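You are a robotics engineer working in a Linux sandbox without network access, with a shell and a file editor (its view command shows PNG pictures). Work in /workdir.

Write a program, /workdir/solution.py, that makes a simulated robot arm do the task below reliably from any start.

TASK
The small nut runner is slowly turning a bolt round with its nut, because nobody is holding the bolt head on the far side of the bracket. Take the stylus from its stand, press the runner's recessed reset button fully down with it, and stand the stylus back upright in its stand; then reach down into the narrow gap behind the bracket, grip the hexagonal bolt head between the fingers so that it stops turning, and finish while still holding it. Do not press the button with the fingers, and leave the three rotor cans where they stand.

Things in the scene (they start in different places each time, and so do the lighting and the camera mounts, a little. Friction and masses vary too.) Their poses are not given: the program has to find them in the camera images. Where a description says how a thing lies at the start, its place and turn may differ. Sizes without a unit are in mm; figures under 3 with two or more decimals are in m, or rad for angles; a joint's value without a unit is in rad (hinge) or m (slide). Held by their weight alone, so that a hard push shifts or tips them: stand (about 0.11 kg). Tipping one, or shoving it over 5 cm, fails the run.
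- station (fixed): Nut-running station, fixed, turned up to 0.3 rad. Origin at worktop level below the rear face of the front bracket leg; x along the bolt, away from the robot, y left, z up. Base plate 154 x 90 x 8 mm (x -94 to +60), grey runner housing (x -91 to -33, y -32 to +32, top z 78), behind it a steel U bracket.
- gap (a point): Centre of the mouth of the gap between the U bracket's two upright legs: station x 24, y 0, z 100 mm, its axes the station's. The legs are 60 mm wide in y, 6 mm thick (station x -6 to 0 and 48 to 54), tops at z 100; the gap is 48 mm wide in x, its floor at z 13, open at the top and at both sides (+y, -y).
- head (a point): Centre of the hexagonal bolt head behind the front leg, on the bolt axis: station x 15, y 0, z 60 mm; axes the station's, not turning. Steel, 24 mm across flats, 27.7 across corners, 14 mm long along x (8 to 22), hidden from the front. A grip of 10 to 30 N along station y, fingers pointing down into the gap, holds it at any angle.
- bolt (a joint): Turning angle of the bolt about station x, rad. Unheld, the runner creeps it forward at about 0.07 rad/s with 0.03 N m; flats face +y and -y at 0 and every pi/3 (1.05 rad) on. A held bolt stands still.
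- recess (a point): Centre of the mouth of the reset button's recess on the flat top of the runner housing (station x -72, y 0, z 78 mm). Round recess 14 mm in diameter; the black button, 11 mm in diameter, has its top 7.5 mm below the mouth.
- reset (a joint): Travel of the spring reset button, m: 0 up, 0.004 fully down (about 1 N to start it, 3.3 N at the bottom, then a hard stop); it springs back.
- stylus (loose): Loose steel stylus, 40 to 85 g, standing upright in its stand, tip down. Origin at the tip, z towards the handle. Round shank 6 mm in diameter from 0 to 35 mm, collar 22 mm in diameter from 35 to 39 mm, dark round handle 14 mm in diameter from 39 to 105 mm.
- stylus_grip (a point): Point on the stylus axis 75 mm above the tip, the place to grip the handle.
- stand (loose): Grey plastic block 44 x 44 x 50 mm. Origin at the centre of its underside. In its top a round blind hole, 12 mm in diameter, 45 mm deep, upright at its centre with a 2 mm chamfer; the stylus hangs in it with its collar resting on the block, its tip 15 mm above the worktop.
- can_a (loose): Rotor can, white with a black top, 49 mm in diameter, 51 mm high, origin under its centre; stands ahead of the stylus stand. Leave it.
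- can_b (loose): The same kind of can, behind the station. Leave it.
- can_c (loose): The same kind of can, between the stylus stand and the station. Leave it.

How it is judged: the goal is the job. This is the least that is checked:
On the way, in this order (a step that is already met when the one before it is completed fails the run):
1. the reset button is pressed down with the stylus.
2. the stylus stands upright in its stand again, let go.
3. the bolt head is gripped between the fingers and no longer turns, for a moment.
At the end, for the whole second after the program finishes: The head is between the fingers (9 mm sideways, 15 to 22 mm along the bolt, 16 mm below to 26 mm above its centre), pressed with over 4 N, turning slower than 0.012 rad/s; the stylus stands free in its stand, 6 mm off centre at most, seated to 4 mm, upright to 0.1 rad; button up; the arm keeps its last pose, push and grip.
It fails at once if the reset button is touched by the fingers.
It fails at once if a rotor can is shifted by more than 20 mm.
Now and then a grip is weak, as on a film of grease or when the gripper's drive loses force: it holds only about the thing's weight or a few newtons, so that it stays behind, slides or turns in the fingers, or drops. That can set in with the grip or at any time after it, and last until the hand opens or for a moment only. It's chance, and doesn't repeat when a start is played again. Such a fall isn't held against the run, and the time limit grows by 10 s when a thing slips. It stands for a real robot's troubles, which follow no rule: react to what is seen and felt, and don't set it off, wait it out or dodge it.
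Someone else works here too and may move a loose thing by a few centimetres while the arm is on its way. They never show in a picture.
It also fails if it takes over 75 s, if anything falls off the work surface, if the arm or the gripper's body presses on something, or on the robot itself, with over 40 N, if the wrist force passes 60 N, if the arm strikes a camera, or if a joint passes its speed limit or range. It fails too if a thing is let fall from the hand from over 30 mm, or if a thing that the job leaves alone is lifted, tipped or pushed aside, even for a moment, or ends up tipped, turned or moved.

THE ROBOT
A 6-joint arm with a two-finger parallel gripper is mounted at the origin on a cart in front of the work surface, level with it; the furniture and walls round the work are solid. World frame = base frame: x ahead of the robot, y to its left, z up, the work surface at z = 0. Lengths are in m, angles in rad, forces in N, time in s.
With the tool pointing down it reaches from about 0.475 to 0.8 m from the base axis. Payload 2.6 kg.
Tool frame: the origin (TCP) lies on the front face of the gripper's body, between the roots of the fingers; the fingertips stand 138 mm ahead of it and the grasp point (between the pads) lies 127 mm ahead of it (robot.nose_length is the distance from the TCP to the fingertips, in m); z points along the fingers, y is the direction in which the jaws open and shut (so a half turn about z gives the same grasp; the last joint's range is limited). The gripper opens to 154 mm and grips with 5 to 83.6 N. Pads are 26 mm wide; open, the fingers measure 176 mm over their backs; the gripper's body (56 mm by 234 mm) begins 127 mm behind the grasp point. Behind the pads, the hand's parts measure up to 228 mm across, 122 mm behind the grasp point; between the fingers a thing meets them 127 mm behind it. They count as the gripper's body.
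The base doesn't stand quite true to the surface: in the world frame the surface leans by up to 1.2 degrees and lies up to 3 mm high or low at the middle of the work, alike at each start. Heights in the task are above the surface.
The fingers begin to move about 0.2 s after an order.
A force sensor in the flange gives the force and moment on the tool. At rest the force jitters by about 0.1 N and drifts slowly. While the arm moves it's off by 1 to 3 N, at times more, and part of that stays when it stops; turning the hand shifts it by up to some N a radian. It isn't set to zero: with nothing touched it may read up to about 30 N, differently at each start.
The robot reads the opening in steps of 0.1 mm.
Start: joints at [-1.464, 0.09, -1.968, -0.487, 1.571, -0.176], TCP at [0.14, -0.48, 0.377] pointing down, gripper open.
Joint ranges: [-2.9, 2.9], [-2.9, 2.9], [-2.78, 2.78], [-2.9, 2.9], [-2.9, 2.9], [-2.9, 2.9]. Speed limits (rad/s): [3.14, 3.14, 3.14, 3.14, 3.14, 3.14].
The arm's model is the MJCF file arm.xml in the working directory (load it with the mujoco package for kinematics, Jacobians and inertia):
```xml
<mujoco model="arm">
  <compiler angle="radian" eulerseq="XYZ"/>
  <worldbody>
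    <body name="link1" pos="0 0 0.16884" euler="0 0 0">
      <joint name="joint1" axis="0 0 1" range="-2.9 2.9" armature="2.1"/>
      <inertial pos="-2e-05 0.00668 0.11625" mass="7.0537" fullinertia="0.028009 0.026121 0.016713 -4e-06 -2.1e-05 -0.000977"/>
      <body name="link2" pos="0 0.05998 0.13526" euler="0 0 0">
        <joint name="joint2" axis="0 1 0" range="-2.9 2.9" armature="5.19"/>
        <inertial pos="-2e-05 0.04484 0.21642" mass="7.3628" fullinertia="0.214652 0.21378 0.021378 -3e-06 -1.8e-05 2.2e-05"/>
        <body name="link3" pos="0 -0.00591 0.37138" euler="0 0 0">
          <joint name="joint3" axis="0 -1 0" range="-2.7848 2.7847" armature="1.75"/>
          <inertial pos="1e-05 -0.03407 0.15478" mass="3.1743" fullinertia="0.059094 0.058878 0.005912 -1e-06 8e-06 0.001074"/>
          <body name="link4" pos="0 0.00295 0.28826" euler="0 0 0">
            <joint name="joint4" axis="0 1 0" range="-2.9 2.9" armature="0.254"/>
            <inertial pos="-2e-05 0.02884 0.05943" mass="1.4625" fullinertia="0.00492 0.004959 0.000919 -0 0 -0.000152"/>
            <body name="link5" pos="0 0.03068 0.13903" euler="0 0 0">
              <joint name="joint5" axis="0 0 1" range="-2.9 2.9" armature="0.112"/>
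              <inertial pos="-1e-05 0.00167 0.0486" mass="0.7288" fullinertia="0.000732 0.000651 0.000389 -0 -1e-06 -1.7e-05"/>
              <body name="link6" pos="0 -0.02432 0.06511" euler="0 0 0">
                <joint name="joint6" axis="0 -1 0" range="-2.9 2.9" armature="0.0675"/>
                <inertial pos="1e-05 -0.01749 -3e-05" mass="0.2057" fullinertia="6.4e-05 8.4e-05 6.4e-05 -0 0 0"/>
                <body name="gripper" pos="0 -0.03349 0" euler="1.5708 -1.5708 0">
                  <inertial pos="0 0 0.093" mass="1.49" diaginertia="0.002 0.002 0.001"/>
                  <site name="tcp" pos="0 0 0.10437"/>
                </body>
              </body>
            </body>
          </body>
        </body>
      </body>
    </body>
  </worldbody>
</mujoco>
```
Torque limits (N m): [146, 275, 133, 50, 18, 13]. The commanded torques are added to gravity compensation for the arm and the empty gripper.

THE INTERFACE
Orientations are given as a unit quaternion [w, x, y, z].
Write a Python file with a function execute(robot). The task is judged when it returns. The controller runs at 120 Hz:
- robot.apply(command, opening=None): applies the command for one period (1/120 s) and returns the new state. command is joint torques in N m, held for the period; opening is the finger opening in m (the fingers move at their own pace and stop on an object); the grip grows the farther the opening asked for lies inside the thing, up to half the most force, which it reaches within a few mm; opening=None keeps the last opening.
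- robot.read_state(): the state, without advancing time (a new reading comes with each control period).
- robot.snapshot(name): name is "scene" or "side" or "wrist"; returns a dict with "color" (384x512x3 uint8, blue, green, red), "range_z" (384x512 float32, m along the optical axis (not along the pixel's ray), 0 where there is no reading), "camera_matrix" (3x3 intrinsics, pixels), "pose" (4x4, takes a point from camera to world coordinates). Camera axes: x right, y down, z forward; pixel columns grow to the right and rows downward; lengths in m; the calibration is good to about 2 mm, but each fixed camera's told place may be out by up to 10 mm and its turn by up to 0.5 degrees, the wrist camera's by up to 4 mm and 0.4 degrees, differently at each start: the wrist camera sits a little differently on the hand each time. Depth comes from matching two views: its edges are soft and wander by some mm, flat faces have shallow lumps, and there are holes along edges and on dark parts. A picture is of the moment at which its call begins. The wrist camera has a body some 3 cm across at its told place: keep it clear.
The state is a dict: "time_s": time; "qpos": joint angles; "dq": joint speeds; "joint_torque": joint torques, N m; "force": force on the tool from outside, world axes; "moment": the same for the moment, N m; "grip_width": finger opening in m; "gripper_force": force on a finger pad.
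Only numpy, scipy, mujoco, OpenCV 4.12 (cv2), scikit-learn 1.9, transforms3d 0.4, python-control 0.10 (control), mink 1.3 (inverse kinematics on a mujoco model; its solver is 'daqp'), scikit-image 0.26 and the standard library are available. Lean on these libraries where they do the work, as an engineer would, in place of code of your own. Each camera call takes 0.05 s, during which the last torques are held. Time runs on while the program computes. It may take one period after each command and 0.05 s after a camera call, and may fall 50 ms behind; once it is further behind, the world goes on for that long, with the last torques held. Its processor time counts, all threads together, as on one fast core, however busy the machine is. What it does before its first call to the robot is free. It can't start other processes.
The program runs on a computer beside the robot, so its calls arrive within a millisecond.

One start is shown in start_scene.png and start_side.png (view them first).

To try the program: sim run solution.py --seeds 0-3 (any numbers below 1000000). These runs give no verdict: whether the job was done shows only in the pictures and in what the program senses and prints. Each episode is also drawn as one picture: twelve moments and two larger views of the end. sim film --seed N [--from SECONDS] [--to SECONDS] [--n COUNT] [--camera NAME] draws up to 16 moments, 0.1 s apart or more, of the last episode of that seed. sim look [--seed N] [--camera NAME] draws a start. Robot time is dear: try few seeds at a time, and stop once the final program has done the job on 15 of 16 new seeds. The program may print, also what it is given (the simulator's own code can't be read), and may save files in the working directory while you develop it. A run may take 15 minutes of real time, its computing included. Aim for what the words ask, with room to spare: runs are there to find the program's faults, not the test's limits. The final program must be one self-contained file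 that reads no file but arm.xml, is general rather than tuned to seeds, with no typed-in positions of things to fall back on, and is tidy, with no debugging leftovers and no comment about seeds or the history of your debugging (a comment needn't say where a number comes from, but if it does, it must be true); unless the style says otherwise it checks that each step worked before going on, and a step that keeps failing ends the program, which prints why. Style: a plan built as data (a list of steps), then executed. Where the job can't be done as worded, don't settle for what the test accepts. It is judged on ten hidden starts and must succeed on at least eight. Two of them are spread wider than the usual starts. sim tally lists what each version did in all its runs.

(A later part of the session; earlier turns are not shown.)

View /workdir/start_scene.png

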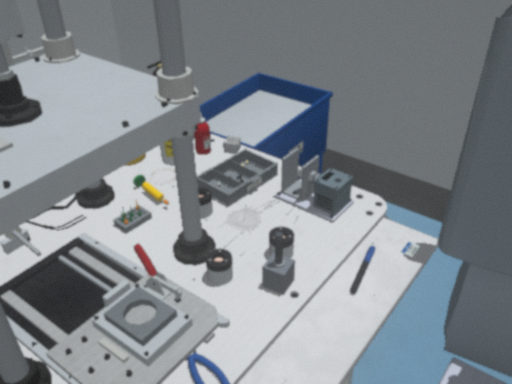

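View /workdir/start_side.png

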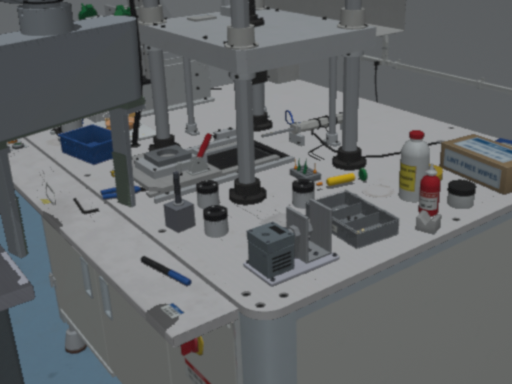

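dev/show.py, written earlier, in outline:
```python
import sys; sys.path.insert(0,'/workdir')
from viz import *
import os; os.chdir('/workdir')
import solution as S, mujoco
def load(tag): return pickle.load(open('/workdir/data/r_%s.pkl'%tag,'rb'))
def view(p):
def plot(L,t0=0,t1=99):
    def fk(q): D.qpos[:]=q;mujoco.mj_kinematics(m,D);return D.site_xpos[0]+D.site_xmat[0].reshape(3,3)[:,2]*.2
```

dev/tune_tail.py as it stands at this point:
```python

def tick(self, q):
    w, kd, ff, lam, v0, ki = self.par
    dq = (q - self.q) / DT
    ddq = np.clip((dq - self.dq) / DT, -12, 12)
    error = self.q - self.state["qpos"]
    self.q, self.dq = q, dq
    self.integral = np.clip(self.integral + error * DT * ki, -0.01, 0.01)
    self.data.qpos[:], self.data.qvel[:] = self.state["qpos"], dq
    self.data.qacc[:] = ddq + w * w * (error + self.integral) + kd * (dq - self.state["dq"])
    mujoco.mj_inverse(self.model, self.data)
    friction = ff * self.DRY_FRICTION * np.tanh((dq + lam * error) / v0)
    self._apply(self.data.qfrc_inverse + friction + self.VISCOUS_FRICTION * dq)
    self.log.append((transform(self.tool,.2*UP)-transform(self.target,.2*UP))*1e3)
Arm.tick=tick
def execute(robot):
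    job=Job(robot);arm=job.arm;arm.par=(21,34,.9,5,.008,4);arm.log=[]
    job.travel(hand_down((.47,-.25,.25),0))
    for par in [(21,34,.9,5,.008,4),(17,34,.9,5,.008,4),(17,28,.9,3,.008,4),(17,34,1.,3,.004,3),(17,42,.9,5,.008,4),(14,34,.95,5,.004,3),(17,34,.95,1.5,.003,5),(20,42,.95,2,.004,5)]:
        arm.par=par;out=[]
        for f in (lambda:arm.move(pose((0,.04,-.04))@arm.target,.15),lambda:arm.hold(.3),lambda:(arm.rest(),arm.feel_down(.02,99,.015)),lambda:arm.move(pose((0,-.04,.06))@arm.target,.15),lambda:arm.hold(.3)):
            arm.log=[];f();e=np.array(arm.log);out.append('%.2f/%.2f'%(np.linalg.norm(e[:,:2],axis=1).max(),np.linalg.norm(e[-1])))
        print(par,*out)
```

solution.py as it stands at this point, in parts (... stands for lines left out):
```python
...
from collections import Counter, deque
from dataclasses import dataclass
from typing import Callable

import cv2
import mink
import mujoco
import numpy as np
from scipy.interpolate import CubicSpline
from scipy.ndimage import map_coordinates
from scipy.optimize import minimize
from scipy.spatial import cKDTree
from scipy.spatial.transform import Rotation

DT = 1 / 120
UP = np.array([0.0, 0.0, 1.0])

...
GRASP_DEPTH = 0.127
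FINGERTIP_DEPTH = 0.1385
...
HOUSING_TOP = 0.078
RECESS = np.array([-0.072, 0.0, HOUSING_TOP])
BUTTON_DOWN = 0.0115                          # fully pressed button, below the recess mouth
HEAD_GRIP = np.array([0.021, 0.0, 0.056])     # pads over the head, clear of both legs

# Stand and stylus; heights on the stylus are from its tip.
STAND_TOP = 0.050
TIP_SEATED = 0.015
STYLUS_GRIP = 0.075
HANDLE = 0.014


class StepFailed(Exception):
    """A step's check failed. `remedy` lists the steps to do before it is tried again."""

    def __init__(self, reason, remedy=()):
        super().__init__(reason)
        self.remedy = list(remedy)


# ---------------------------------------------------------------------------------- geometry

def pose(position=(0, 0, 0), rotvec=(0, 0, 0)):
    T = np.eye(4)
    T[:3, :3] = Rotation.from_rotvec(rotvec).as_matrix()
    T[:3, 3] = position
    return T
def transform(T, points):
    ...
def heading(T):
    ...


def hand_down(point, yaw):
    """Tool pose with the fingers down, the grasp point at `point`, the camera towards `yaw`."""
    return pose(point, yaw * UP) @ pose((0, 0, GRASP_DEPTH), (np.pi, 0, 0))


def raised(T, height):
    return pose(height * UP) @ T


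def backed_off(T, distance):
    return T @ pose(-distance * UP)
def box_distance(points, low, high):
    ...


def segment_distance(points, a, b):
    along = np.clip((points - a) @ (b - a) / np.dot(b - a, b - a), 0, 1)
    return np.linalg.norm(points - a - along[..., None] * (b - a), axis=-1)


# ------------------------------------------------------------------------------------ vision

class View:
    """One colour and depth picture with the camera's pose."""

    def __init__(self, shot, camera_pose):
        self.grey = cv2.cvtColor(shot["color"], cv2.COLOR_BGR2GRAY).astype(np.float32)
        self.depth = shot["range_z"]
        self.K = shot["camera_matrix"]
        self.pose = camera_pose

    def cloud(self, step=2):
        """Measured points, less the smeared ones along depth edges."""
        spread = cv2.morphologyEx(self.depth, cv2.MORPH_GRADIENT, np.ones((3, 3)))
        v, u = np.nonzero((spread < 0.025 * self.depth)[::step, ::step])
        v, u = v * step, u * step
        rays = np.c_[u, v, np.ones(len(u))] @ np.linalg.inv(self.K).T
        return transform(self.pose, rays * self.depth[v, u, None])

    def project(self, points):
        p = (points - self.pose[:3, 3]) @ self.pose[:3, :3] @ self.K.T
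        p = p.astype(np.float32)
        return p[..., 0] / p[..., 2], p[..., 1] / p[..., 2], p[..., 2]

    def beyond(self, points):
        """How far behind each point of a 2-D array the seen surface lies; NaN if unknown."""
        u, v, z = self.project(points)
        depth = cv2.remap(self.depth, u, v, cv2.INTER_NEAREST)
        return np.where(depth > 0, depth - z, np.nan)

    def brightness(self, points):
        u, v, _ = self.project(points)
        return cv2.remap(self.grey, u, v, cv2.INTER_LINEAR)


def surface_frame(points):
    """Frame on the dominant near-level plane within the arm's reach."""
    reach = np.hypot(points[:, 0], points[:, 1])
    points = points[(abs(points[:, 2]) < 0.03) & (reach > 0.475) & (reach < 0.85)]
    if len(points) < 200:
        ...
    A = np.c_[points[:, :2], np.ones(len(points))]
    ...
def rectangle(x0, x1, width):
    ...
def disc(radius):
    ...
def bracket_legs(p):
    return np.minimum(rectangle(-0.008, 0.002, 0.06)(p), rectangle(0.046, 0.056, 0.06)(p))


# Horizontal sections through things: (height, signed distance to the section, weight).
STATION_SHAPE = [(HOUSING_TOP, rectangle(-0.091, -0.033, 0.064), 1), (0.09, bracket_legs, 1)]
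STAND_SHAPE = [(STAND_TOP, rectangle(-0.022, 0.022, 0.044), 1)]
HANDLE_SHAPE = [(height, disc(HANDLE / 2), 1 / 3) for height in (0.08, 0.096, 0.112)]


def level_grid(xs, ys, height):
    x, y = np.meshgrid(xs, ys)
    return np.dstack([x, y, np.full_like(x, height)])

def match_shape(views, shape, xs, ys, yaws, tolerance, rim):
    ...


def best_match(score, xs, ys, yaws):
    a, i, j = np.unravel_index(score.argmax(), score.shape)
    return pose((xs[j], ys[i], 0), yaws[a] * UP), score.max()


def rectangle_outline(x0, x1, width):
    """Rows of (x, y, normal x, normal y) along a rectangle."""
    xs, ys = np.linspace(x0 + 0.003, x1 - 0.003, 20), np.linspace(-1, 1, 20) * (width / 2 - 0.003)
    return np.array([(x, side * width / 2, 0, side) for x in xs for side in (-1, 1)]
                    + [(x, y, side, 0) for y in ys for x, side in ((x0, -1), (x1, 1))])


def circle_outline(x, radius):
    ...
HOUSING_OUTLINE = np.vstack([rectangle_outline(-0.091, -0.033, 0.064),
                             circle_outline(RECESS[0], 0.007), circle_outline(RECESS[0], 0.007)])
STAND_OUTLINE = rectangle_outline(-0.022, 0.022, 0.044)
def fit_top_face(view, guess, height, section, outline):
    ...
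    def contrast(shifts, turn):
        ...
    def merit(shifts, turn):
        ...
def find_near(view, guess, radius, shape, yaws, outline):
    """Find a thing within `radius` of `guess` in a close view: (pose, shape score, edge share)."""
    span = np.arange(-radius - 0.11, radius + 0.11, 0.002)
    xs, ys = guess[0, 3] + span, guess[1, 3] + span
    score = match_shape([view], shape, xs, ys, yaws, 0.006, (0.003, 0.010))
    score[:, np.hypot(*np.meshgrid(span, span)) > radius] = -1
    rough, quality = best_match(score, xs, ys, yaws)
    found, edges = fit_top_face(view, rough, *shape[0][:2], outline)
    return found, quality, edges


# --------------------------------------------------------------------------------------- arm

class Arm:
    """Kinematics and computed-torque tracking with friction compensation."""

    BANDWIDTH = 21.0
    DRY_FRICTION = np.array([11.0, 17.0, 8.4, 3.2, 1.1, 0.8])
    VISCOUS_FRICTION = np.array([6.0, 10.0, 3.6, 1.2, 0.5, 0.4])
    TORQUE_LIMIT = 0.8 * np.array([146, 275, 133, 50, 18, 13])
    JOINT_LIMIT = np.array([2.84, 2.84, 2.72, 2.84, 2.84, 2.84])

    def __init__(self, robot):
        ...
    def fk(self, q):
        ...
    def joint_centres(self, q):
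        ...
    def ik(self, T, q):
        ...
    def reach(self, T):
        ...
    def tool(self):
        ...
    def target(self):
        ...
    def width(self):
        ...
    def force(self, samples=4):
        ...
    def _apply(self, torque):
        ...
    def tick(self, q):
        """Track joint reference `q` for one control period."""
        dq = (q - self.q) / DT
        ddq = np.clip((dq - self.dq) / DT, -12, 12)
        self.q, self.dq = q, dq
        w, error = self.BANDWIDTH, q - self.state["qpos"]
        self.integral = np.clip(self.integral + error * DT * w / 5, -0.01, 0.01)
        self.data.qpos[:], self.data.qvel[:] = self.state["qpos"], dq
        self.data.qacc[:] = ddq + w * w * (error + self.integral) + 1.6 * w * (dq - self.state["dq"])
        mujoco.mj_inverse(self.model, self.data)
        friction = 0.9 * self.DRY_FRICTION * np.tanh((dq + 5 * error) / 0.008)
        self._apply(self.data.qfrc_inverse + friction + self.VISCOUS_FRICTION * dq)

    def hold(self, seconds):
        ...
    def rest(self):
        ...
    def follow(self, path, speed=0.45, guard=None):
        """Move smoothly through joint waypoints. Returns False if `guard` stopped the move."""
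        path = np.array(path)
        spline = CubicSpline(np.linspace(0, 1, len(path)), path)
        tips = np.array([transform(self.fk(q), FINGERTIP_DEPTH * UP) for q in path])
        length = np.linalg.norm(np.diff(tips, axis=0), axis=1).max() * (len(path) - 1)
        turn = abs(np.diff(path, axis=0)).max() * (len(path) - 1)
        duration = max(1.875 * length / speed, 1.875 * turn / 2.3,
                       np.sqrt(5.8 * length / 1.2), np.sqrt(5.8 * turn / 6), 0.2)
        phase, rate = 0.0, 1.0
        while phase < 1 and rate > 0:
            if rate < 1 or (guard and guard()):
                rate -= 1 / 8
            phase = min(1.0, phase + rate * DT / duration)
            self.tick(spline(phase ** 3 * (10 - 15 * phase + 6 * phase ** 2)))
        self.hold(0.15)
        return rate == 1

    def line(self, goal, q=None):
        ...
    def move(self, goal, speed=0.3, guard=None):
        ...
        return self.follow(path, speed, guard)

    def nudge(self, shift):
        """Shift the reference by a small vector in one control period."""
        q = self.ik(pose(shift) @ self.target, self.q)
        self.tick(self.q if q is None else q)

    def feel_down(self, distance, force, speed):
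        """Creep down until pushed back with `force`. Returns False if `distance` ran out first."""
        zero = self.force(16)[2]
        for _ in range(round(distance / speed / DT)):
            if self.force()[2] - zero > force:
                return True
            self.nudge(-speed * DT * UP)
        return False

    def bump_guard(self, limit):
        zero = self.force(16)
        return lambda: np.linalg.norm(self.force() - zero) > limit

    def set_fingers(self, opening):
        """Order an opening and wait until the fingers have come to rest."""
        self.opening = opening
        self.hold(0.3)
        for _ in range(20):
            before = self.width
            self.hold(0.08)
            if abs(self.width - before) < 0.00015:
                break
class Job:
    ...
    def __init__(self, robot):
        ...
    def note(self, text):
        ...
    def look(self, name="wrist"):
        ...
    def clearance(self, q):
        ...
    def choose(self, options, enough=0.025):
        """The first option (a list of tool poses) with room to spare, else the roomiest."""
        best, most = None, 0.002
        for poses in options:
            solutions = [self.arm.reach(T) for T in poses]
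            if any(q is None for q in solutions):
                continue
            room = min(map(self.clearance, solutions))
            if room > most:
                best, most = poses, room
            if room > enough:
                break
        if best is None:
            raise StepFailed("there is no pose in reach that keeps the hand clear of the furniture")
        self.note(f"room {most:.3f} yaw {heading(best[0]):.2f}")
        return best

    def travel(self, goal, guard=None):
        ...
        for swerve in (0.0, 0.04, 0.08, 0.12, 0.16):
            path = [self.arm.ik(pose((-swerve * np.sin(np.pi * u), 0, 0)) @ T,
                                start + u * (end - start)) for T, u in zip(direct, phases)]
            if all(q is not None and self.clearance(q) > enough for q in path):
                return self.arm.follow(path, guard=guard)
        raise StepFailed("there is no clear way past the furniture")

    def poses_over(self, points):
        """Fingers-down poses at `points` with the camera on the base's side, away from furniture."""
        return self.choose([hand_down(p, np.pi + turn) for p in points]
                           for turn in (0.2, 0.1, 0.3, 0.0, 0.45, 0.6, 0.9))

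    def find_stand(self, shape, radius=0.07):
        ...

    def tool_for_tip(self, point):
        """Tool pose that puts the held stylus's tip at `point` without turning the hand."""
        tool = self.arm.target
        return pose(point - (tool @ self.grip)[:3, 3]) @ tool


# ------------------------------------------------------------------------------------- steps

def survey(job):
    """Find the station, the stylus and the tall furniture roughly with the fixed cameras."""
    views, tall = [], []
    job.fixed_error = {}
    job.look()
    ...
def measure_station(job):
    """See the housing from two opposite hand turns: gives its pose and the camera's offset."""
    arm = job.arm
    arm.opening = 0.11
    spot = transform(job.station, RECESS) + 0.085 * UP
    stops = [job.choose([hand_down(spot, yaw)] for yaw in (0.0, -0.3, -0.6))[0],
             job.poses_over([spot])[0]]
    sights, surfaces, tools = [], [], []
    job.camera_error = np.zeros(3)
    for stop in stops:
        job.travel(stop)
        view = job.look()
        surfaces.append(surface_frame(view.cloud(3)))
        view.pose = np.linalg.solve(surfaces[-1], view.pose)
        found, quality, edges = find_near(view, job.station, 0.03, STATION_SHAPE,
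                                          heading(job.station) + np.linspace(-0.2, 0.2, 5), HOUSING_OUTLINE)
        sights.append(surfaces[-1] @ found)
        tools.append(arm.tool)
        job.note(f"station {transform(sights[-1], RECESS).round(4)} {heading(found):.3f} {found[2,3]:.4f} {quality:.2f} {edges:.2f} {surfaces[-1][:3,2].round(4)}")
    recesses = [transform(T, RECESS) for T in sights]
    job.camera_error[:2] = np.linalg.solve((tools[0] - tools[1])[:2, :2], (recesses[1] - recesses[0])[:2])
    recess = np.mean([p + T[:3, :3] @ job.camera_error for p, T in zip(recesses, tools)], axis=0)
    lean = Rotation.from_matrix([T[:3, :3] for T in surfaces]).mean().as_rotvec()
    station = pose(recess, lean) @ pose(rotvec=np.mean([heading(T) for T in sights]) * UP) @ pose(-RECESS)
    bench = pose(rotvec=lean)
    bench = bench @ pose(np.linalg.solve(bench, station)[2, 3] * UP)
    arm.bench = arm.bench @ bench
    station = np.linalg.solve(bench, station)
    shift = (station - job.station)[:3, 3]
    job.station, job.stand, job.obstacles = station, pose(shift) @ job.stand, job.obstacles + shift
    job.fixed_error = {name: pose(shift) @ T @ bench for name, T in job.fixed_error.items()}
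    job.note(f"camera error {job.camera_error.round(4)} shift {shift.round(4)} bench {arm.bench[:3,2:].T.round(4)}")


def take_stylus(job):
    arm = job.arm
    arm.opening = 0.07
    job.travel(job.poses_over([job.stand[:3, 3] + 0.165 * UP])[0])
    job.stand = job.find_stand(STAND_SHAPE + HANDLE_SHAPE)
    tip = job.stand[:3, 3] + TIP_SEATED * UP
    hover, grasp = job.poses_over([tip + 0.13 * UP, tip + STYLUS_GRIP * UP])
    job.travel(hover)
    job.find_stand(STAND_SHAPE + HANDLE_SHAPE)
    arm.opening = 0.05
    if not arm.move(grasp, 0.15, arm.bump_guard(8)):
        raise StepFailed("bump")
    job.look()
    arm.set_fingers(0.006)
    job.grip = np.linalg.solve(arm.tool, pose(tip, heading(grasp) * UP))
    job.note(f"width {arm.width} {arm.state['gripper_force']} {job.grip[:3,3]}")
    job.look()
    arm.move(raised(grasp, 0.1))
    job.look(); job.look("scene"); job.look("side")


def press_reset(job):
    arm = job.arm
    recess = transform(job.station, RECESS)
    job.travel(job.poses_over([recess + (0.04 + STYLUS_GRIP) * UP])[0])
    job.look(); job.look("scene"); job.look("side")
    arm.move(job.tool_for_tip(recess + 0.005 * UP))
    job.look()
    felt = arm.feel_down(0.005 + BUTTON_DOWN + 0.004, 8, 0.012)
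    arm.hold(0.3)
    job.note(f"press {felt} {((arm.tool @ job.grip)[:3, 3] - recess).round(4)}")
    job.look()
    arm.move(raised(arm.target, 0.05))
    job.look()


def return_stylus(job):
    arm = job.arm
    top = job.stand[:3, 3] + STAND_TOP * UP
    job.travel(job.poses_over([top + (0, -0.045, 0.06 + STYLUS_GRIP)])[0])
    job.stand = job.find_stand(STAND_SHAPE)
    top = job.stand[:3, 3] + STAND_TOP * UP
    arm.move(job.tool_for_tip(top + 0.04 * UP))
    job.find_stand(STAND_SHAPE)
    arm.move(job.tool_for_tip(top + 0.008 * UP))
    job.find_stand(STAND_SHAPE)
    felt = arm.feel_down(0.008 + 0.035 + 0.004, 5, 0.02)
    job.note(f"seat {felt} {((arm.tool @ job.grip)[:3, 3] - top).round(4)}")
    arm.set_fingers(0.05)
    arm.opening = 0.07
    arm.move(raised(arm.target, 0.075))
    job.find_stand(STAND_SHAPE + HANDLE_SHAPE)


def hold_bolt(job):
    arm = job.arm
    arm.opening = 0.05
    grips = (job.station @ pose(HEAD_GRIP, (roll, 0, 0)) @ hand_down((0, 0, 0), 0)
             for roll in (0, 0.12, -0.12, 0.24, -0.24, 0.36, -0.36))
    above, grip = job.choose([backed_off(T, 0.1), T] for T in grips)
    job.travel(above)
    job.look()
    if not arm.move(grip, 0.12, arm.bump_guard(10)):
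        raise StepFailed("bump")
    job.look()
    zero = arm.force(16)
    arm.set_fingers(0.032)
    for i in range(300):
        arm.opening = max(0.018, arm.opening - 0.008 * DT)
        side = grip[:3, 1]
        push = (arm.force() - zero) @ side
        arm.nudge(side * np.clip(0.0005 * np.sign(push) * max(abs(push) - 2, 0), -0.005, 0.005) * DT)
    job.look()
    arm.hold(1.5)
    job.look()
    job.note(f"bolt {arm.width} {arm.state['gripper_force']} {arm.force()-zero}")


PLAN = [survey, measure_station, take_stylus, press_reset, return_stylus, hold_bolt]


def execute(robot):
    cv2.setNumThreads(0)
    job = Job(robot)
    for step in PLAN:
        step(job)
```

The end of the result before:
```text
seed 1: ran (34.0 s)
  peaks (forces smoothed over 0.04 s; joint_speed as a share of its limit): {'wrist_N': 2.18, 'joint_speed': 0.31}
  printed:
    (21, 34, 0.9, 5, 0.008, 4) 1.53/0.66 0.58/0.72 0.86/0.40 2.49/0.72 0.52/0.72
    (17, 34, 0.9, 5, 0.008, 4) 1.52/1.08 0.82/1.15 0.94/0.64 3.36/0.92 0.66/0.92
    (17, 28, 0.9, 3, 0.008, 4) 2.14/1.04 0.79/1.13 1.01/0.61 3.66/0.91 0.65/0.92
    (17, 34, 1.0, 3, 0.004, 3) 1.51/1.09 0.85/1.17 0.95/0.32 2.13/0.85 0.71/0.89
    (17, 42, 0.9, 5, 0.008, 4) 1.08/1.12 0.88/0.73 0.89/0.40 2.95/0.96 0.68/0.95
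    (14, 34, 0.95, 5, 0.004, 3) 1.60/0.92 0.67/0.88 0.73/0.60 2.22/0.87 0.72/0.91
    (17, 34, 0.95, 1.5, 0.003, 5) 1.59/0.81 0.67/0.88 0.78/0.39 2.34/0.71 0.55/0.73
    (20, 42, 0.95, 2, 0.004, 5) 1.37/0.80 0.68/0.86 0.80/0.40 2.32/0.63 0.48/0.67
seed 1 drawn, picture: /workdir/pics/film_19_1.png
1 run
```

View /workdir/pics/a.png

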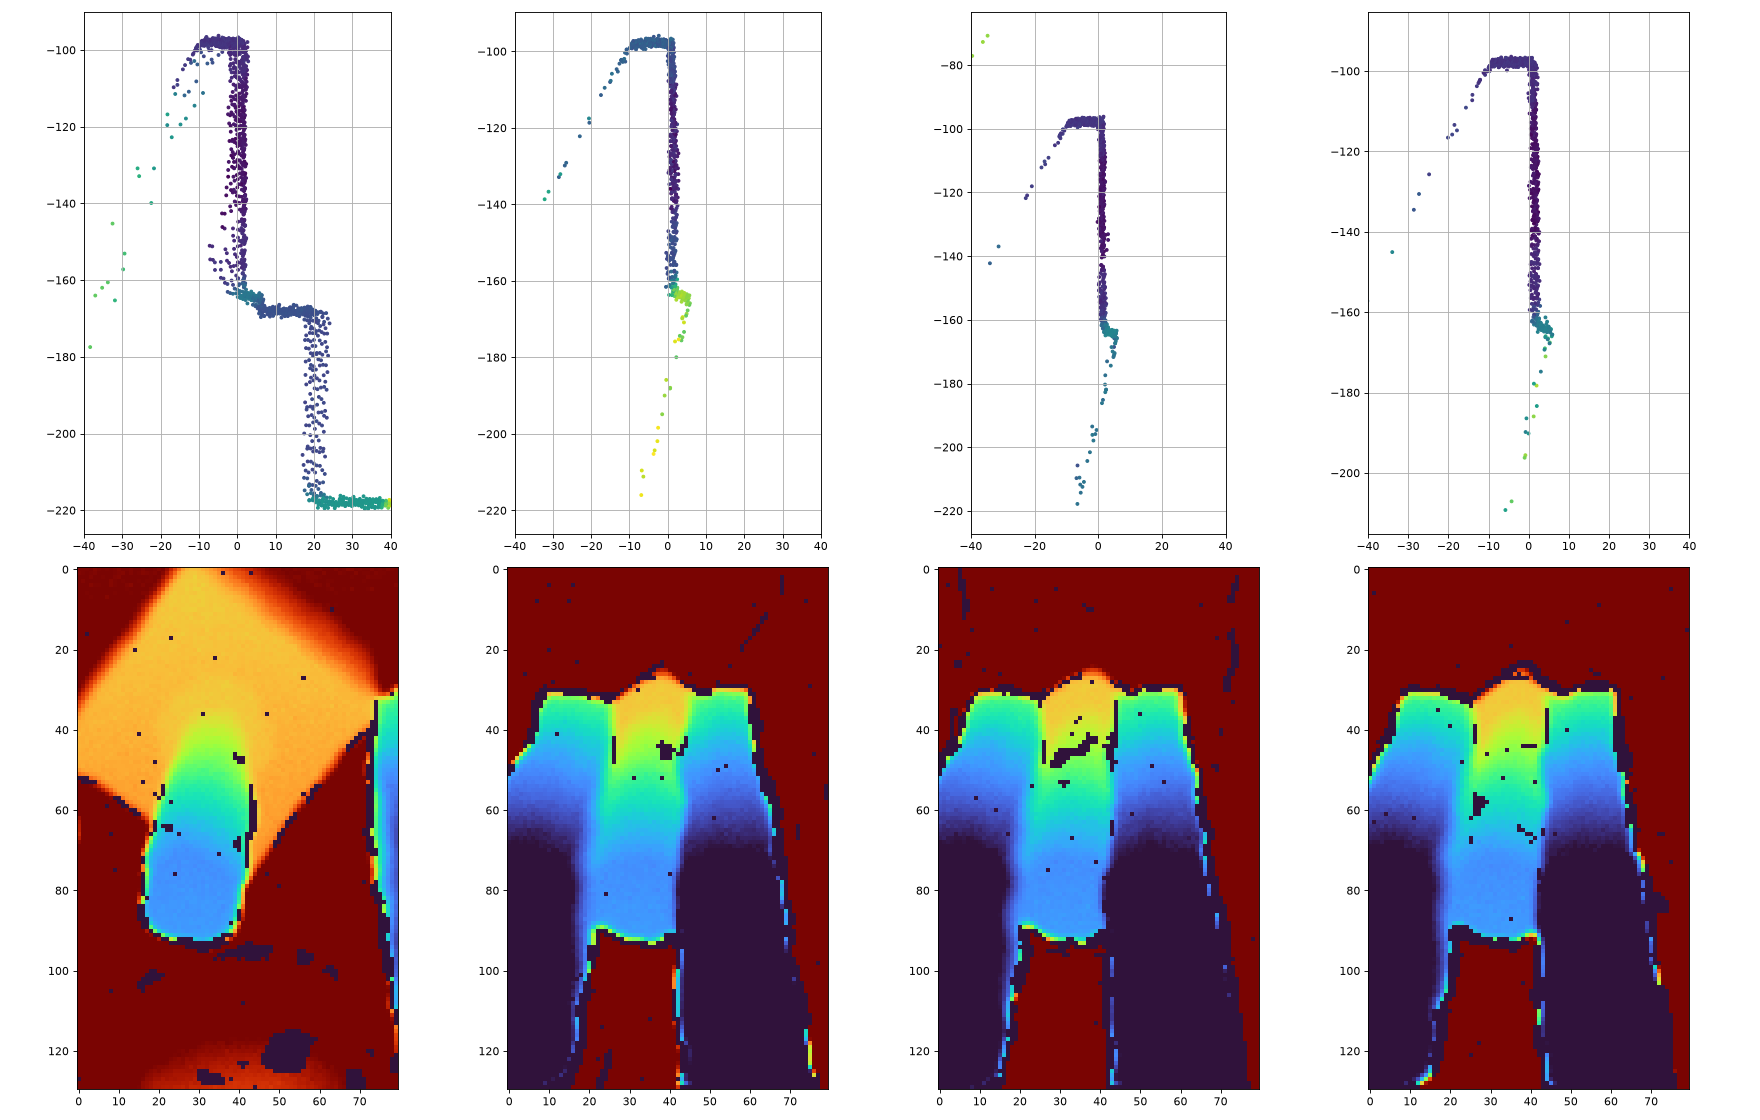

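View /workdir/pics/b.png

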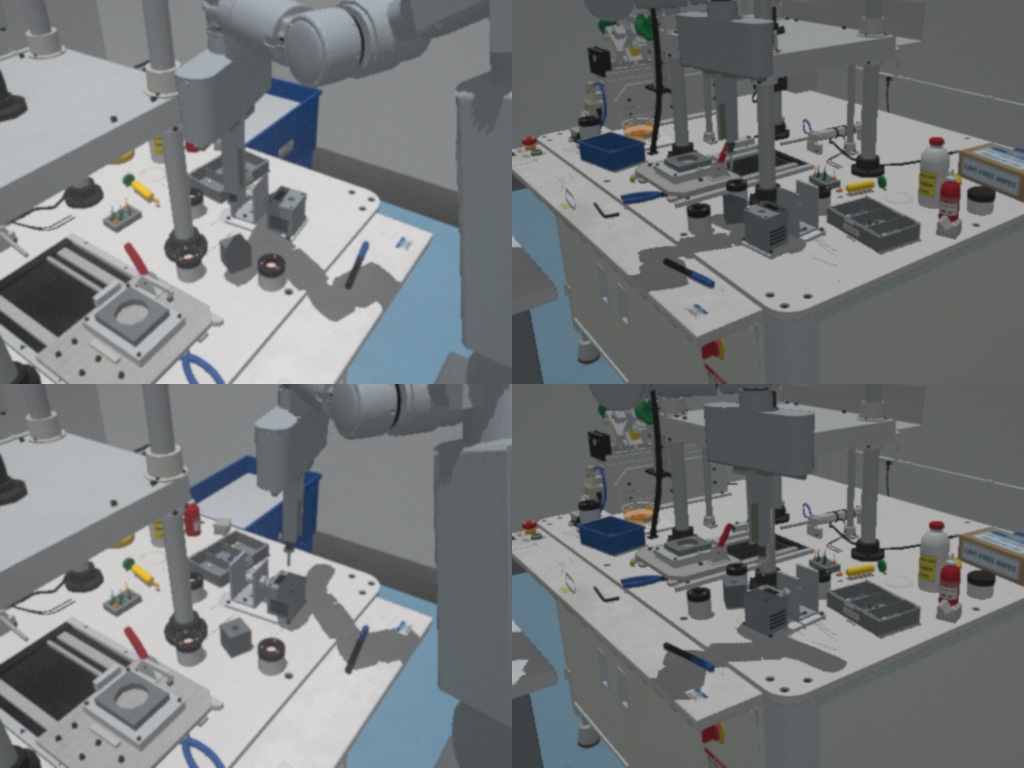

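```bash
cd /workdir; cat > dev/edit1.py <<'E'
s=open('solution.py').read()
def between(a,b,new):
    global s
    i=s.index(a);j=s.index(b,i) if b else len(s);s=s[:i]+new+s[j:]
s=s.replace("from scipy.optimize import minimize","from scipy.optimize import least_squares, minimize")
s=s.replace('''
    def brightness(self, points):
        u, v, _ = self.project(points)
        return cv2.remap(self.grey, u, v, cv2.INTER_LINEAR)
''','')
s=s.replace('''        p = p.astype(np.float32)
''','').replace("cv2.remap(self.depth, u, v, cv2.INTER_NEAREST)","cv2.remap(self.depth, np.float32(u), np.float32(v), cv2.INTER_NEAREST)")
s=s.replace('''HANDLE_SHAPE =''','''CAN_SHAPE = [(0.051, disc(0.0245), 1)]
HANDLE_SHAPE =''')
between("def rectangle_outline","# ------------------------------------------------------------------------------"+"--------- arm",'''def straight_edge(a, b, count):
    """Points on an edge and their tangents, shape (count, 2, 3)."""
    a, b = np.array(a), np.array(b)
    tangent = (b - a) / np.linalg.norm(b - a)
    return np.array([(a + u * (b - a), tangent) for u in np.linspace(0.08, 0.92, count)])


def round_edge(centre, radius, count):
    angles = np.linspace(0, 2 * np.pi, count, endpoint=False)
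    spokes = np.c_[np.cos(angles), np.sin(angles), np.zeros(count)]
    return np.stack([centre + radius * spokes, np.cross(UP, spokes)], axis=1)


def housing_edges(eye):
    corners = [(x, y, HOUSING_TOP) for x, y in
               ((-0.091, -0.032), (-0.033, -0.032), (-0.033, 0.032), (-0.091, 0.032))]
    return np.vstack([straight_edge(corners[i - 1], corners[i], 24) for i in range(4)]
                     + [round_edge(RECESS, 0.007, 40)])


def stand_edges(eye):
    """The block's edges that can be seen from `eye`, a point in the stand's frame."""
    corners = 0.022 * np.array([(-1, -1, 0), (1, -1, 0), (1, 1, 0), (-1, 1, 0)])
    top, edges = STAND_TOP * UP, []
    for a, b in zip(corners, np.roll(corners, -1, axis=0)):
        edges.append(straight_edge(a + top, b + top, 20))
        if (eye - a) @ (a + b) > 0:
            edges += [straight_edge(a, b, 20), straight_edge(a, a + top, 4), straight_edge(b, b + top, 4)]
    return np.vstack(edges)


def fit_height(view, guess, height, section):
    """Raise or lower a thing's pose so that its flat top meets the measured points."""
    local = transform(np.linalg.inv(guess), view.cloud())
    top = local[(section(local[:, :2]) < -0.004) & (abs(local[:, 2] - height) < 0.006), 2]
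    return raised(guess, np.median(top) - height) if len(top) > 10 else guess


def fit_edges(view, guess, model):
    """Slide and turn a thing by a little until its edges lie on those in the colour picture.

    Returns the pose and the share of the unhidden edges that show contrast.
    """
    edges = model(np.linalg.solve(guess, view.pose)[:3, 3])
    points = transform(guess, edges[:, 0])
    u, v, z = view.project(points)
    ahead = view.project(points + 0.001 * edges[:, 1] @ guess[:3, :3].T)
    normal = np.array([u - ahead[0], ahead[1] - v])
    normal /= np.linalg.norm(normal, axis=0)
    nearest = cv2.erode(np.where(view.depth > 0, view.depth, 9), np.ones((7, 7)))
    seen = map_coordinates(nearest, [v, u], order=0) > (z - 0.03 - edges[:, 0, 2].max() + edges[:, 0, 2])
    if seen.sum() < 20:
        return guess, 0.0
    points, normal = points[seen], normal[:, seen]
    centre = points.mean(0)
    gv, gu = np.gradient(cv2.GaussianBlur(np.log(view.grey + 15), (0, 0), 0.7))

    def contrast(p):
        moved = points + np.cross(UP, points - centre) * p[..., 2, None, None]
        moved[..., :2] += p[..., None, :2]
        at = view.project(moved)[1::-1]
        return abs(map_coordinates(gv, at, order=1) * normal[0]
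                   + map_coordinates(gu, at, order=1) * normal[1])

    def cost(p):
        return -np.sqrt(contrast(p) + 0.005).mean(-1)

    shifts = np.arange(-3, 4) * 0.001
    grid = np.stack(np.meshgrid(shifts, shifts, np.linspace(-0.12, 0.12, 7)), -1).reshape(-1, 3)
    start = grid[cost(grid).argmin()]
    simplex = start + np.vstack([np.zeros(3), np.diag([5e-4, 5e-4, 0.02])])
    p = minimize(cost, start, method="Nelder-Mead", options={
        "initial_simplex": simplex, "maxfev": 90, "xatol": 1e-5}).x
    found = pose(centre + (*p[:2], 0), p[2] * UP) @ pose(-centre) @ guess
    return found, np.mean(contrast(p) > 0.012)


def find_near(view, guess, radius, shape, yaws, model, lookalike=None):
    """Find a thing within `radius` of `guess` in a close view, or None if it is not there."""
    span = np.arange(-radius - 0.11, radius + 0.11, 0.002)
    xs, ys = guess[0, 3] + span, guess[1, 3] + span
    score = match_shape([view], shape, xs, ys, yaws, 0.005, (0.001, 0.008))
    if lookalike:
        rival = match_shape([view], lookalike, xs, ys, [0], 0.005, (0.001, 0.008))[0]
        window = np.ones((9, 9))
        score[:, cv2.dilate(rival, window) > cv2.dilate(score.max(0), window)] = -1
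    score[:, np.hypot(*np.meshgrid(span, span)) > radius] = -1
    rough, quality = best_match(score, xs, ys, yaws)
    found, edges = fit_edges(view, fit_height(view, rough, *shape[0][:2]), model)
    print("   DBG", rough[:2,3].round(4), found[:3,3].round(4), round(heading(rough),2), round(heading(found),3), round(float(quality),2), round(edges,2))
    return found if quality > 0.35 and edges > 0.4 else None


def stylus_distance(points):
    """Signed distance to the stylus's surface from points in its own frame."""
    p = np.stack([np.hypot(points[..., 0], points[..., 1]), points[..., 2]], axis=-1)
    return np.min([box_distance(p, (-radius, low), (radius, high)) for radius, low, high in
                   ((0.003, 0, 0.035), (0.011, 0.035, 0.039), (HANDLE / 2, 0.039, STYLUS_LENGTH))], axis=0)


def fit_stylus(points, guess, freedoms):
    """Fit the stylus to points, moving it from `guess` along and about its own axes.

    `freedoms` picks from (x, y, z, about x, about y). Returns the pose and the share of the
    handle's length on which points were found.
    """
    pivot = pose(STYLUS_GRIP * UP)

    def moved(p):
        six = np.zeros(6)
        six[list(freedoms)] = p
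        return guess @ pivot @ pose(six[:3], 20 * six[3:]) @ np.linalg.inv(pivot)

    p = np.zeros(len(freedoms))
    for reach, scale in ((0.012, 0.002), (0.003, 0.0007)):
        near = points[stylus_distance(transform(np.linalg.inv(moved(p)), points)) < reach]
        if len(near) < 25:
            return guess, 0.0
        near = near[::1 + len(near) // 400]
        p = least_squares(lambda p: stylus_distance(transform(np.linalg.inv(moved(p)), near)),
                          p, loss="cauchy", f_scale=scale, x_scale=0.001, max_nfev=20).x
    local = transform(np.linalg.inv(moved(p)), points)
    on = local[abs(stylus_distance(local)) < 0.0015, 2]
    return moved(p), np.mean(np.histogram(on, np.linspace(0.036, STYLUS_LENGTH + 0.002, 11))[0] > 1)


def find_held_stylus(view, tool, guess):
    """Pose of the stylus in the tool frame, or None. The pads leave it free in their plane only."""
    points = transform(np.linalg.inv(tool), view.cloud(1, smear=0.05))
    points = points[(abs(points[:, 1]) < 0.004) & (points[:, 2] > 0.02)
                    & (np.linalg.norm(points - GRASP_DEPTH * UP, axis=1) < 0.11)]
    grip, cover = fit_stylus(points, guess, (0, 2, 4))
    if cover < 0.9 and len(points) > 25:
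        sample = points[::1 + len(points) // 120]
        slides = np.stack(np.meshgrid(np.arange(-0.016, 0.017, 0.004), 0,
                                      np.arange(0.04, 0.115, 0.005)), -1).reshape(-1, 1, 3)
        starts = []
        for pitch in np.linspace(-1.6, 1.6, 27):
            centre = pose(GRASP_DEPTH * UP, (np.pi, 0, 0)) @ pose(rotvec=(0, pitch, 0))
            miss = abs(stylus_distance(transform(np.linalg.inv(centre), sample) + slides))
            miss = np.minimum(miss, 0.005).mean(1)
            starts.append((miss.min(), centre @ pose(-slides[miss.argmin(), 0])))
        grip, cover = fit_stylus(points, min(starts, key=lambda start: start[0])[1], (0, 2, 4))
    print("   DBG grip", grip[:3,3].round(4), grip[:3,2].round(3), cover)
    return grip if cover >= 0.7 else None


def find_standing_stylus(view, stand):
    """Pose of the stylus if it stands in the stand, else None."""
    points = view.cloud(1, smear=0.05)
    points = points[points[:, 2] > stand[2, 3] + STAND_TOP + 0.002]
    stylus, cover = fit_stylus(points, raised(stand, TIP_SEATED), range(5))
    print("   DBG standing", (transform(stylus, 0.037*UP)-stand[:3,3]).round(4), stylus[:3,2].round(3), cover)
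    return stylus if cover >= 0.7 else None


''')
s=s.replace("def cloud(self, step=2):","def cloud(self, step=2, smear=0.025):").replace("spread < 0.025 * self.depth","spread < smear * self.depth")
s=s.replace("HANDLE = 0.014","STYLUS_LENGTH = 0.105\nHANDLE = 0.014")
s=s.replace("BANDWIDTH = 21.0","STIFFNESS, DAMPING, INTEGRAL_RATE = 400.0, 41.0, 5.0")
between("        self.q, self.dq = q, dq","        self._apply(self.data.qfrc",'''        error = self.q - self.state["qpos"]
        self.q, self.dq = q, dq
        self.integral = np.clip(self.integral + self.INTEGRAL_RATE * error * DT, -0.01, 0.01)
        self.data.qpos[:], self.data.qvel[:] = self.state["qpos"], dq
        self.data.qacc[:] = (ddq + self.STIFFNESS * (error + self.integral)
                             + self.DAMPING * (dq - self.state["dq"]))
        mujoco.mj_inverse(self.model, self.data)
        friction = 0.95 * self.DRY_FRICTION * np.tanh((dq + 2.5 * error) / 0.004)
''')
s=s.replace("np.sqrt(5.8 * length / 1.2), np.sqrt(5.8 * turn / 6), 0.2)","np.sqrt(5.8 * length / 1.0), np.sqrt(5.8 * turn / 6), 1.7 * length ** (1 / 3), 0.1)")
between("    def feel_down","    def bump_guard",'''    def feel_down(self, distance, force, speed):
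        """Creep down until pushed back with `force`. Returns False if `distance` ran out first."""
        self.hold(0.15)
        zero, velocity = self.force(16)[2], 0.0
        while distance > 0:
            if self.force()[2] - zero > force:
                self.hold(0.2)
                if self.force(12)[2] - zero > 0.75 * force:
                    return True
                velocity = 0.0
            velocity = min(speed, velocity + 0.15 * DT)
            distance -= velocity * DT
            self.nudge(-velocity * DT * UP)
        self.hold(0.15)
        return False

''')
s=s.replace('''        self.note(f"room {most:.3f} yaw {heading(best[0]):.2f}")
''','''        print(f"   DBG room {most:.3f} yaw {heading(best[0]):.2f}")
''')
between("    def poses_over","# ------------------------------------------------------------------------------------- steps",'''    def poses_for(self, tips, grip):
        """Tool poses that hold the stylus upright with its tip at each of `tips`.

        The camera is kept on the base's side if it can be, away from the furniture.
        """
        turns = (0.2, 0.1, 0.3, 0.0, 0.45, 0.6, -0.3, 0.9, -0.6, 1.2, -0.9, 1.5, -1.2, 1.8, -1.5, 2.1, -1.8)
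        return self.choose([pose(tip, (np.pi + turn) * UP) @ np.linalg.inv(grip) for tip in tips]
                           for turn in turns)

    def tool_for_tip(self, point):
        """Tool pose that holds the stylus upright with its tip at `point`, turning least."""
        return pose(point, heading(self.arm.target @ self.grip) * UP) @ np.linalg.inv(self.grip)

    def rise(self, height):
        """Go straight up until the fingertips and the held stylus are above `height`."""
        tool = self.arm.target
        lowest = transform(tool, FINGERTIP_DEPTH * UP)[2]
        if self.grip is not None:
            lowest = min(lowest, (tool @ self.grip)[2, 3])
        if lowest < height - 0.002:
            self.arm.move(raised(tool, height - lowest))

    def see_stand(self, view, radius):
        """Update the stand's pose from a close view. Returns how far it moved, None if unseen."""
        found = find_near(view, self.stand, radius, STAND_SHAPE, np.arange(0, np.pi / 2, np.pi / 20),
                          stand_edges, CAN_SHAPE)
        if found is None:
            return None
        moved, self.stand = np.linalg.norm((found - self.stand)[:2, 3]), found
        return moved

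    def stylus_gone(self):
        return self.arm.width < HANDLE - 0.004

    def see_grip(self, view, remedy):
        """Update the held stylus's pose; fail with `remedy` if it has left the fingers."""
        if self.stylus_gone():
            self.grip = None
            raise StepFailed("the stylus has slipped out of the fingers", remedy)
        grip = find_held_stylus(view, self.arm.tool, self.grip)
        if grip is None:
            raise StepFailed("the stylus cannot be made out between the fingers")
        self.grip = grip


''')
s=s.replace("STYLUS_LENGTH = 0.105\nHANDLE = 0.014\n","STYLUS_LENGTH = 0.105\nHANDLE = 0.014\n\nCARRY_HEIGHT = 0.118                          # clears the bracket, the tallest of the low things\n")
s=s.replace('''def raised(T, height):''','''# The stylus in the tool frame when it is gripped straight, at the place meant for it.
STRAIGHT_GRIP = np.linalg.inv(hand_down(STYLUS_GRIP * UP, 0))


def raised(T, height):''')
s=s.replace("job.poses_over([spot])[0]]","job.poses_for([spot - STYLUS_GRIP * UP], STRAIGHT_GRIP)[0]]")
between("        found, quality, edges = find_near(view, job.station","    recesses =",'''        found = find_near(view, job.station, 0.03, STATION_SHAPE,
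                          heading(job.station) + np.linspace(-0.2, 0.2, 5), housing_edges)
        if found is None:
            raise StepFailed("the wrist camera does not show the station where expected")
        sights.append(surfaces[-1] @ found)
        tools.append(arm.tool)
''')
between("def take_stylus",None,'''def take_stylus(job):
    """Grip the handle from above, lift the stylus out and see how it sits in the fingers."""
    arm = job.arm
    job.grip, arm.opening = None, 0.07
    job.rise(0.14)
    for _ in range(4):
        job.travel(job.poses_for([job.stand[:3, 3] + 0.075 * UP], STRAIGHT_GRIP)[0])
        view = job.look()
        moved = job.see_stand(view, 0.08)
        if moved is None or moved < 0.015:
            break
    stylus = None if moved is None else find_standing_stylus(view, job.stand)
    if stylus is None:
        raise StepFailed("the stylus is not seen standing in its stand")
    tip = transform(stylus, STYLUS_GRIP * UP) - STYLUS_GRIP * UP
    hover, grasp = job.poses_for([tip + 0.05 * UP, tip], STRAIGHT_GRIP)
    arm.opening = 0.05
    job.travel(hover)
    if not arm.move(grasp, 0.12, arm.bump_guard(8)):
        raise StepFailed("the hand met something on its way down to the stylus")
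    stylus = find_standing_stylus(job.look(), job.stand)
    if stylus is None or np.linalg.norm(transform(stylus, STYLUS_GRIP * UP) - tip - STYLUS_GRIP * UP) > 0.004:
        raise StepFailed("the stylus is no longer where it was seen")
    arm.set_fingers(0.02)
    arm.set_fingers(0.006)
    if abs(arm.width - HANDLE) > 0.003 or arm.state["gripper_force"] < 15:
        arm.set_fingers(0.05)
        raise StepFailed("the fingers did not close firmly on the handle")
    job.grip = STRAIGHT_GRIP
    job.rise(CARRY_HEIGHT)
    job.see_grip(job.look(), [])
    if np.linalg.norm((job.grip - STRAIGHT_GRIP)[:3, 3]) > 0.008:
        raise StepFailed("the stylus slid in the fingers as it was lifted", [RETURN, TAKE][:1])


def press_reset(job):
    """Lower the tip into the recess until the button's hard stop pushes back."""
    arm = job.arm
    fetch_again = [RETURN, TAKE]
    recess = transform(job.station, RECESS)
    job.rise(CARRY_HEIGHT)
    job.travel(job.poses_for([(*recess[:2], CARRY_HEIGHT), recess], job.grip)[0], job.stylus_gone)
    job.see_grip(job.look(), fetch_again)
    arm.move(job.tool_for_tip(recess + 0.006 * UP), guard=job.stylus_gone)
    job.see_grip(job.look(), fetch_again)
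    if np.linalg.norm((arm.target @ job.grip)[:3, 3] - recess - 0.006 * UP) > 0.002:
        raise StepFailed("the stylus shifted in the fingers")
    stopped = arm.feel_down(0.006 + BUTTON_DOWN + 0.006, 8, 0.012)
    job.see_grip(job.look(), fetch_again)
    depth = recess[2] - (arm.tool @ job.grip)[2, 3]
    job.note(f"tip {1000 * depth:.1f} mm into the recess, hard stop {'felt' if stopped else 'not felt'}")
    job.rise(CARRY_HEIGHT)
    if not stopped:
        raise StepFailed("the stylus gave way in the fingers", fetch_again)
    if abs(depth - BUTTON_DOWN) > 0.003:
        raise StepFailed("the tip did not reach the button's stop")


def return_stylus(job):
    """Find the stand again, lower the stylus until its collar seats, and let go."""
    arm = job.arm
    job.rise(CARRY_HEIGHT)
    for aside in (-0.05, 0.05):
        beside = (job.stand[0, 3], job.stand[1, 3] + aside, CARRY_HEIGHT)
        job.travel(job.poses_for([beside], job.grip)[0], job.stylus_gone)
        view = job.look()
        job.see_grip(view, [])
        if job.see_stand(view, 0.08) is not None:
            break
    else:
        raise StepFailed("the stand is not seen")
    top = transform(job.stand, STAND_TOP * UP)
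    job.travel(job.poses_for([(*top[:2], CARRY_HEIGHT), top - 0.035 * UP], job.grip)[0], job.stylus_gone)
    arm.move(job.tool_for_tip(top + 0.03 * UP), guard=job.stylus_gone)
    view = job.look()
    job.see_grip(view, [])
    moved = job.see_stand(view, 0.02)
    if moved is None or moved > 0.006:
        raise StepFailed("the stand is no longer where it was seen")
    top = transform(job.stand, STAND_TOP * UP)
    arm.move(job.tool_for_tip(top + 0.005 * UP), guard=job.stylus_gone)
    arm.feel_down(0.005 + STAND_TOP - TIP_SEATED + 0.003, 5, 0.02)
    job.see_grip(job.look(), [])
    depth = top[2] - (arm.tool @ job.grip)[2, 3]
    job.note(f"tip {1000 * depth:.1f} mm into the stand")
    if depth < STAND_TOP - TIP_SEATED - 0.006:
        raise StepFailed("the stylus did not go into the hole")
    arm.set_fingers(0.05)
    job.grip, arm.opening = None, 0.07
    job.rise(0.14)
    view = job.look()
    job.see_stand(view, 0.02)
    find_standing_stylus(view, job.stand)


def hold_bolt(job):
    """Reach into the gap, squeeze the head and watch that the grip stays still."""
    arm = job.arm
    if arm.state["gripper_force"] > 0.5:
        arm.set_fingers(0.05)
    arm.opening = 0.05
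    grips = (job.station @ pose(HEAD_GRIP, (roll, 0, 0)) @ hand_down((0, 0, 0), 0)
             for roll in (0, 0.12, -0.12, 0.24, -0.24, 0.36, -0.36))
    above, grip = job.choose([backed_off(T, 0.09), T] for T in grips)
    job.rise(0.135)
    job.travel(above)
    if not arm.move(grip, 0.12, arm.bump_guard(10)):
        raise StepFailed("the hand met something on its way into the gap")
    zero = arm.force(16)
    arm.set_fingers(0.031)
    recent = deque(maxlen=180)
    for _ in range(round(6 / DT)):
        squeeze = arm.state["gripper_force"]
        if squeeze < 1:
            arm.opening = max(arm.opening - 0.003 * DT, 0.018)
        elif abs(squeeze - 20) > 4:
            arm.opening = max(arm.opening - 0.00005 * (20 - squeeze) * DT, 0.018)
        push = arm.force() - zero
        arm.nudge(0.0004 * np.clip(push - np.clip(push, -3, 3), -8, 8) * DT)
        recent.append((squeeze, arm.width))
        low, high = np.min(recent, axis=0), np.max(recent, axis=0)
        if len(recent) == recent.maxlen and low[0] > 12 and high[0] - low[0] < 1.5 and high[1] - low[1] < 0.00015:
            break
    else:
        raise StepFailed("the grip on the head does not hold steady")
    job.look()
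    job.note(f"bolt {arm.width} {arm.state['gripper_force']} {arm.force()-zero}")


@dataclass(frozen=True)
class Step:
    name: str
    action: Callable
    tries: int


SURVEY = Step("survey the bench", survey, 2)
MEASURE = Step("measure the station", measure_station, 2)
TAKE = Step("take the stylus", take_stylus, 5)
PRESS = Step("press the reset button", press_reset, 5)
RETURN = Step("stand the stylus in its stand", return_stylus, 5)
HOLD = Step("hold the bolt head", hold_bolt, 4)

PLAN = [SURVEY, MEASURE, TAKE, PRESS, RETURN, HOLD]


def execute(robot):
    cv2.setNumThreads(0)
    job = Job(robot)
    pending, failures = deque(PLAN), Counter()
    while pending:
        step = pending.popleft()
        try:
            step.action(job)
            job.note(f"{step.name}: done")
        except StepFailed as failure:
            failures[step] += 1
            job.note(f"{step.name}: {failure}")
            if failures[step] >= step.tries or "slipped out" in str(failure):
                job.note(f"giving up: could not {step.name} in {step.tries} tries")
                job.arm.hold(1.5); job.look(); job.look("scene"); job.look("side")
                return
            pending.extendleft(reversed(failure.remedy + [step]))
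''')
open('solution.py','w').write(s)
E
python dev/edit1.py; cd dev; cat > v7.py <<'E'
from show import *
import time
L,P,O=load('f2906')
for i,p in enumerate(P):
    if p['name']!='wrist' or not 4<i<22: continue
    v=view(p);t=time.time();print(i,p['where'][0])
    if i not in(12,15,16,17):
        f=S.find_near(v,p['stand'],.08,S.STAND_SHAPE,np.arange(0,np.pi/2,np.pi/20),S.stand_edges,S.CAN_SHAPE)
        if f is not None and i in (5,6,7,21): S.find_standing_stylus(v,f)
    else: S.find_near(v,p['station'],.03,S.STATION_SHAPE,S.heading(p['station'])+np.linspace(-.2,.2,5),S.housing_edges)
    t1=time.time()
    if 8<=i<=20: S.find_held_stylus(v,p['tool'],S.STRAIGHT_GRIP)
    print('   t %.2f %.2f'%(t1-t,time.time()-t1))
E
python v7.py
```

```text
5 find_stand
   DBG [ 0.5468 -0.1268] [ 0.547  -0.1261  0.    ] 1.1 1.14 0.77 0.99
   DBG standing [ 0.0003 -0.      0.0518] [-0.006  0.001  1.   ] 1.0
   t 0.20 0.00
6 find_stand
   DBG [ 0.5472 -0.1261] [ 5.471e-01 -1.260e-01  1.000e-04] 1.1 1.153 0.75 1.0
   DBG standing [ 0.0001 -0.0001  0.0514] [-0.002  0.023  1.   ] 1.0
   t 0.18 0.00
7 take_stylus
   DBG [ 0.5452 -0.1261] [ 0.5474 -0.1252 -0.    ] 1.26 1.153 0.65 0.93
   DBG standing [0.     0.0003 0.0517] [-0.001 -0.007  1.   ] 1.0
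   t 0.16 0.00
8 take_stylus
   DBG [ 0.5452 -0.1261] [ 0.5478 -0.1252  0.    ] 1.1 1.151 0.48 0.95
   DBG grip [-0.0037 -0.      0.2029] [-0.019  0.    -1.   ] 1.0
   t 0.07 0.06
9 take_stylus
   DBG [ 0.5452 -0.1261] [ 5.473e-01 -1.262e-01 -5.000e-04] 1.1 1.151 0.7 0.99
   DBG grip [-0.0046 -0.      0.2028] [-0.008  0.    -1.   ] 1.0
   t 0.07 0.04
12 press_reset
   DBG [ 0.5848 -0.2548] [ 5.886e-01 -2.606e-01 -2.000e-04] 0.22 0.127 0.38 0.99
   DBG grip [-0.0048 -0.      0.2028] [-0.006  0.    -1.   ] 1.0
   t 0.07 0.06
15 press_reset
   DBG [ 0.5868 -0.2608] [ 0.5886 -0.2612 -0.    ] 0.12 0.115 0.36 1.0
   DBG grip [-0.0043 -0.      0.2029] [-0.011  0.    -1.   ] 1.0
   t 0.10 0.05
16 press_reset
   DBG [ 0.5868 -0.2608] [ 5.886e-01 -2.610e-01 -1.000e-04] 0.12 0.117 0.39 1.0
   DBG grip [-0.0037 -0.      0.2028] [-0.017  0.    -1.   ] 1.0
   t 0.06 0.04
17 press_reset
   DBG [ 0.5868 -0.2548] [ 5.886e-01 -2.608e-01 -2.000e-04] 0.22 0.123 0.38 1.0
   DBG grip [-0.0041 -0.      0.2027] [-0.013  0.    -1.   ] 1.0
   t 0.08 0.05
18 find_stand
   DBG [ 0.5452 -0.1281] [ 0.5476 -0.1253 -0.0007] 1.1 1.126 0.82 0.98
   DBG grip [-0.0044 -0.      0.2028] [-0.01  0.   -1.  ] 1.0
   t 0.11 0.06
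19 find_stand
   DBG [ 0.5467 -0.1262] [ 5.471e-01 -1.264e-01 -3.000e-04] 1.1 1.154 0.64 1.0
   DBG grip [-0.0034 -0.      0.2028] [-0.022  0.    -1.   ] 1.0
   t 0.10 0.06
20 find_stand
   DBG [ 0.5467 -0.1262] [ 5.478e-01 -1.254e-01 -4.000e-04] 1.1 1.157 0.55 0.98
   DBG grip [-0.0046 -0.      0.2029] [-0.008  0.    -1.   ] 1.0
   t 0.10 0.07
21 find_stand
   DBG [ 0.5467 -0.1262] [ 5.472e-01 -1.258e-01  1.000e-04] 1.1 1.151 0.77 1.0
   DBG standing [ 0.0001 -0.001   0.0513] [-0.004 -0.005  1.   ] 1.0
   t 0.22 0.00
```

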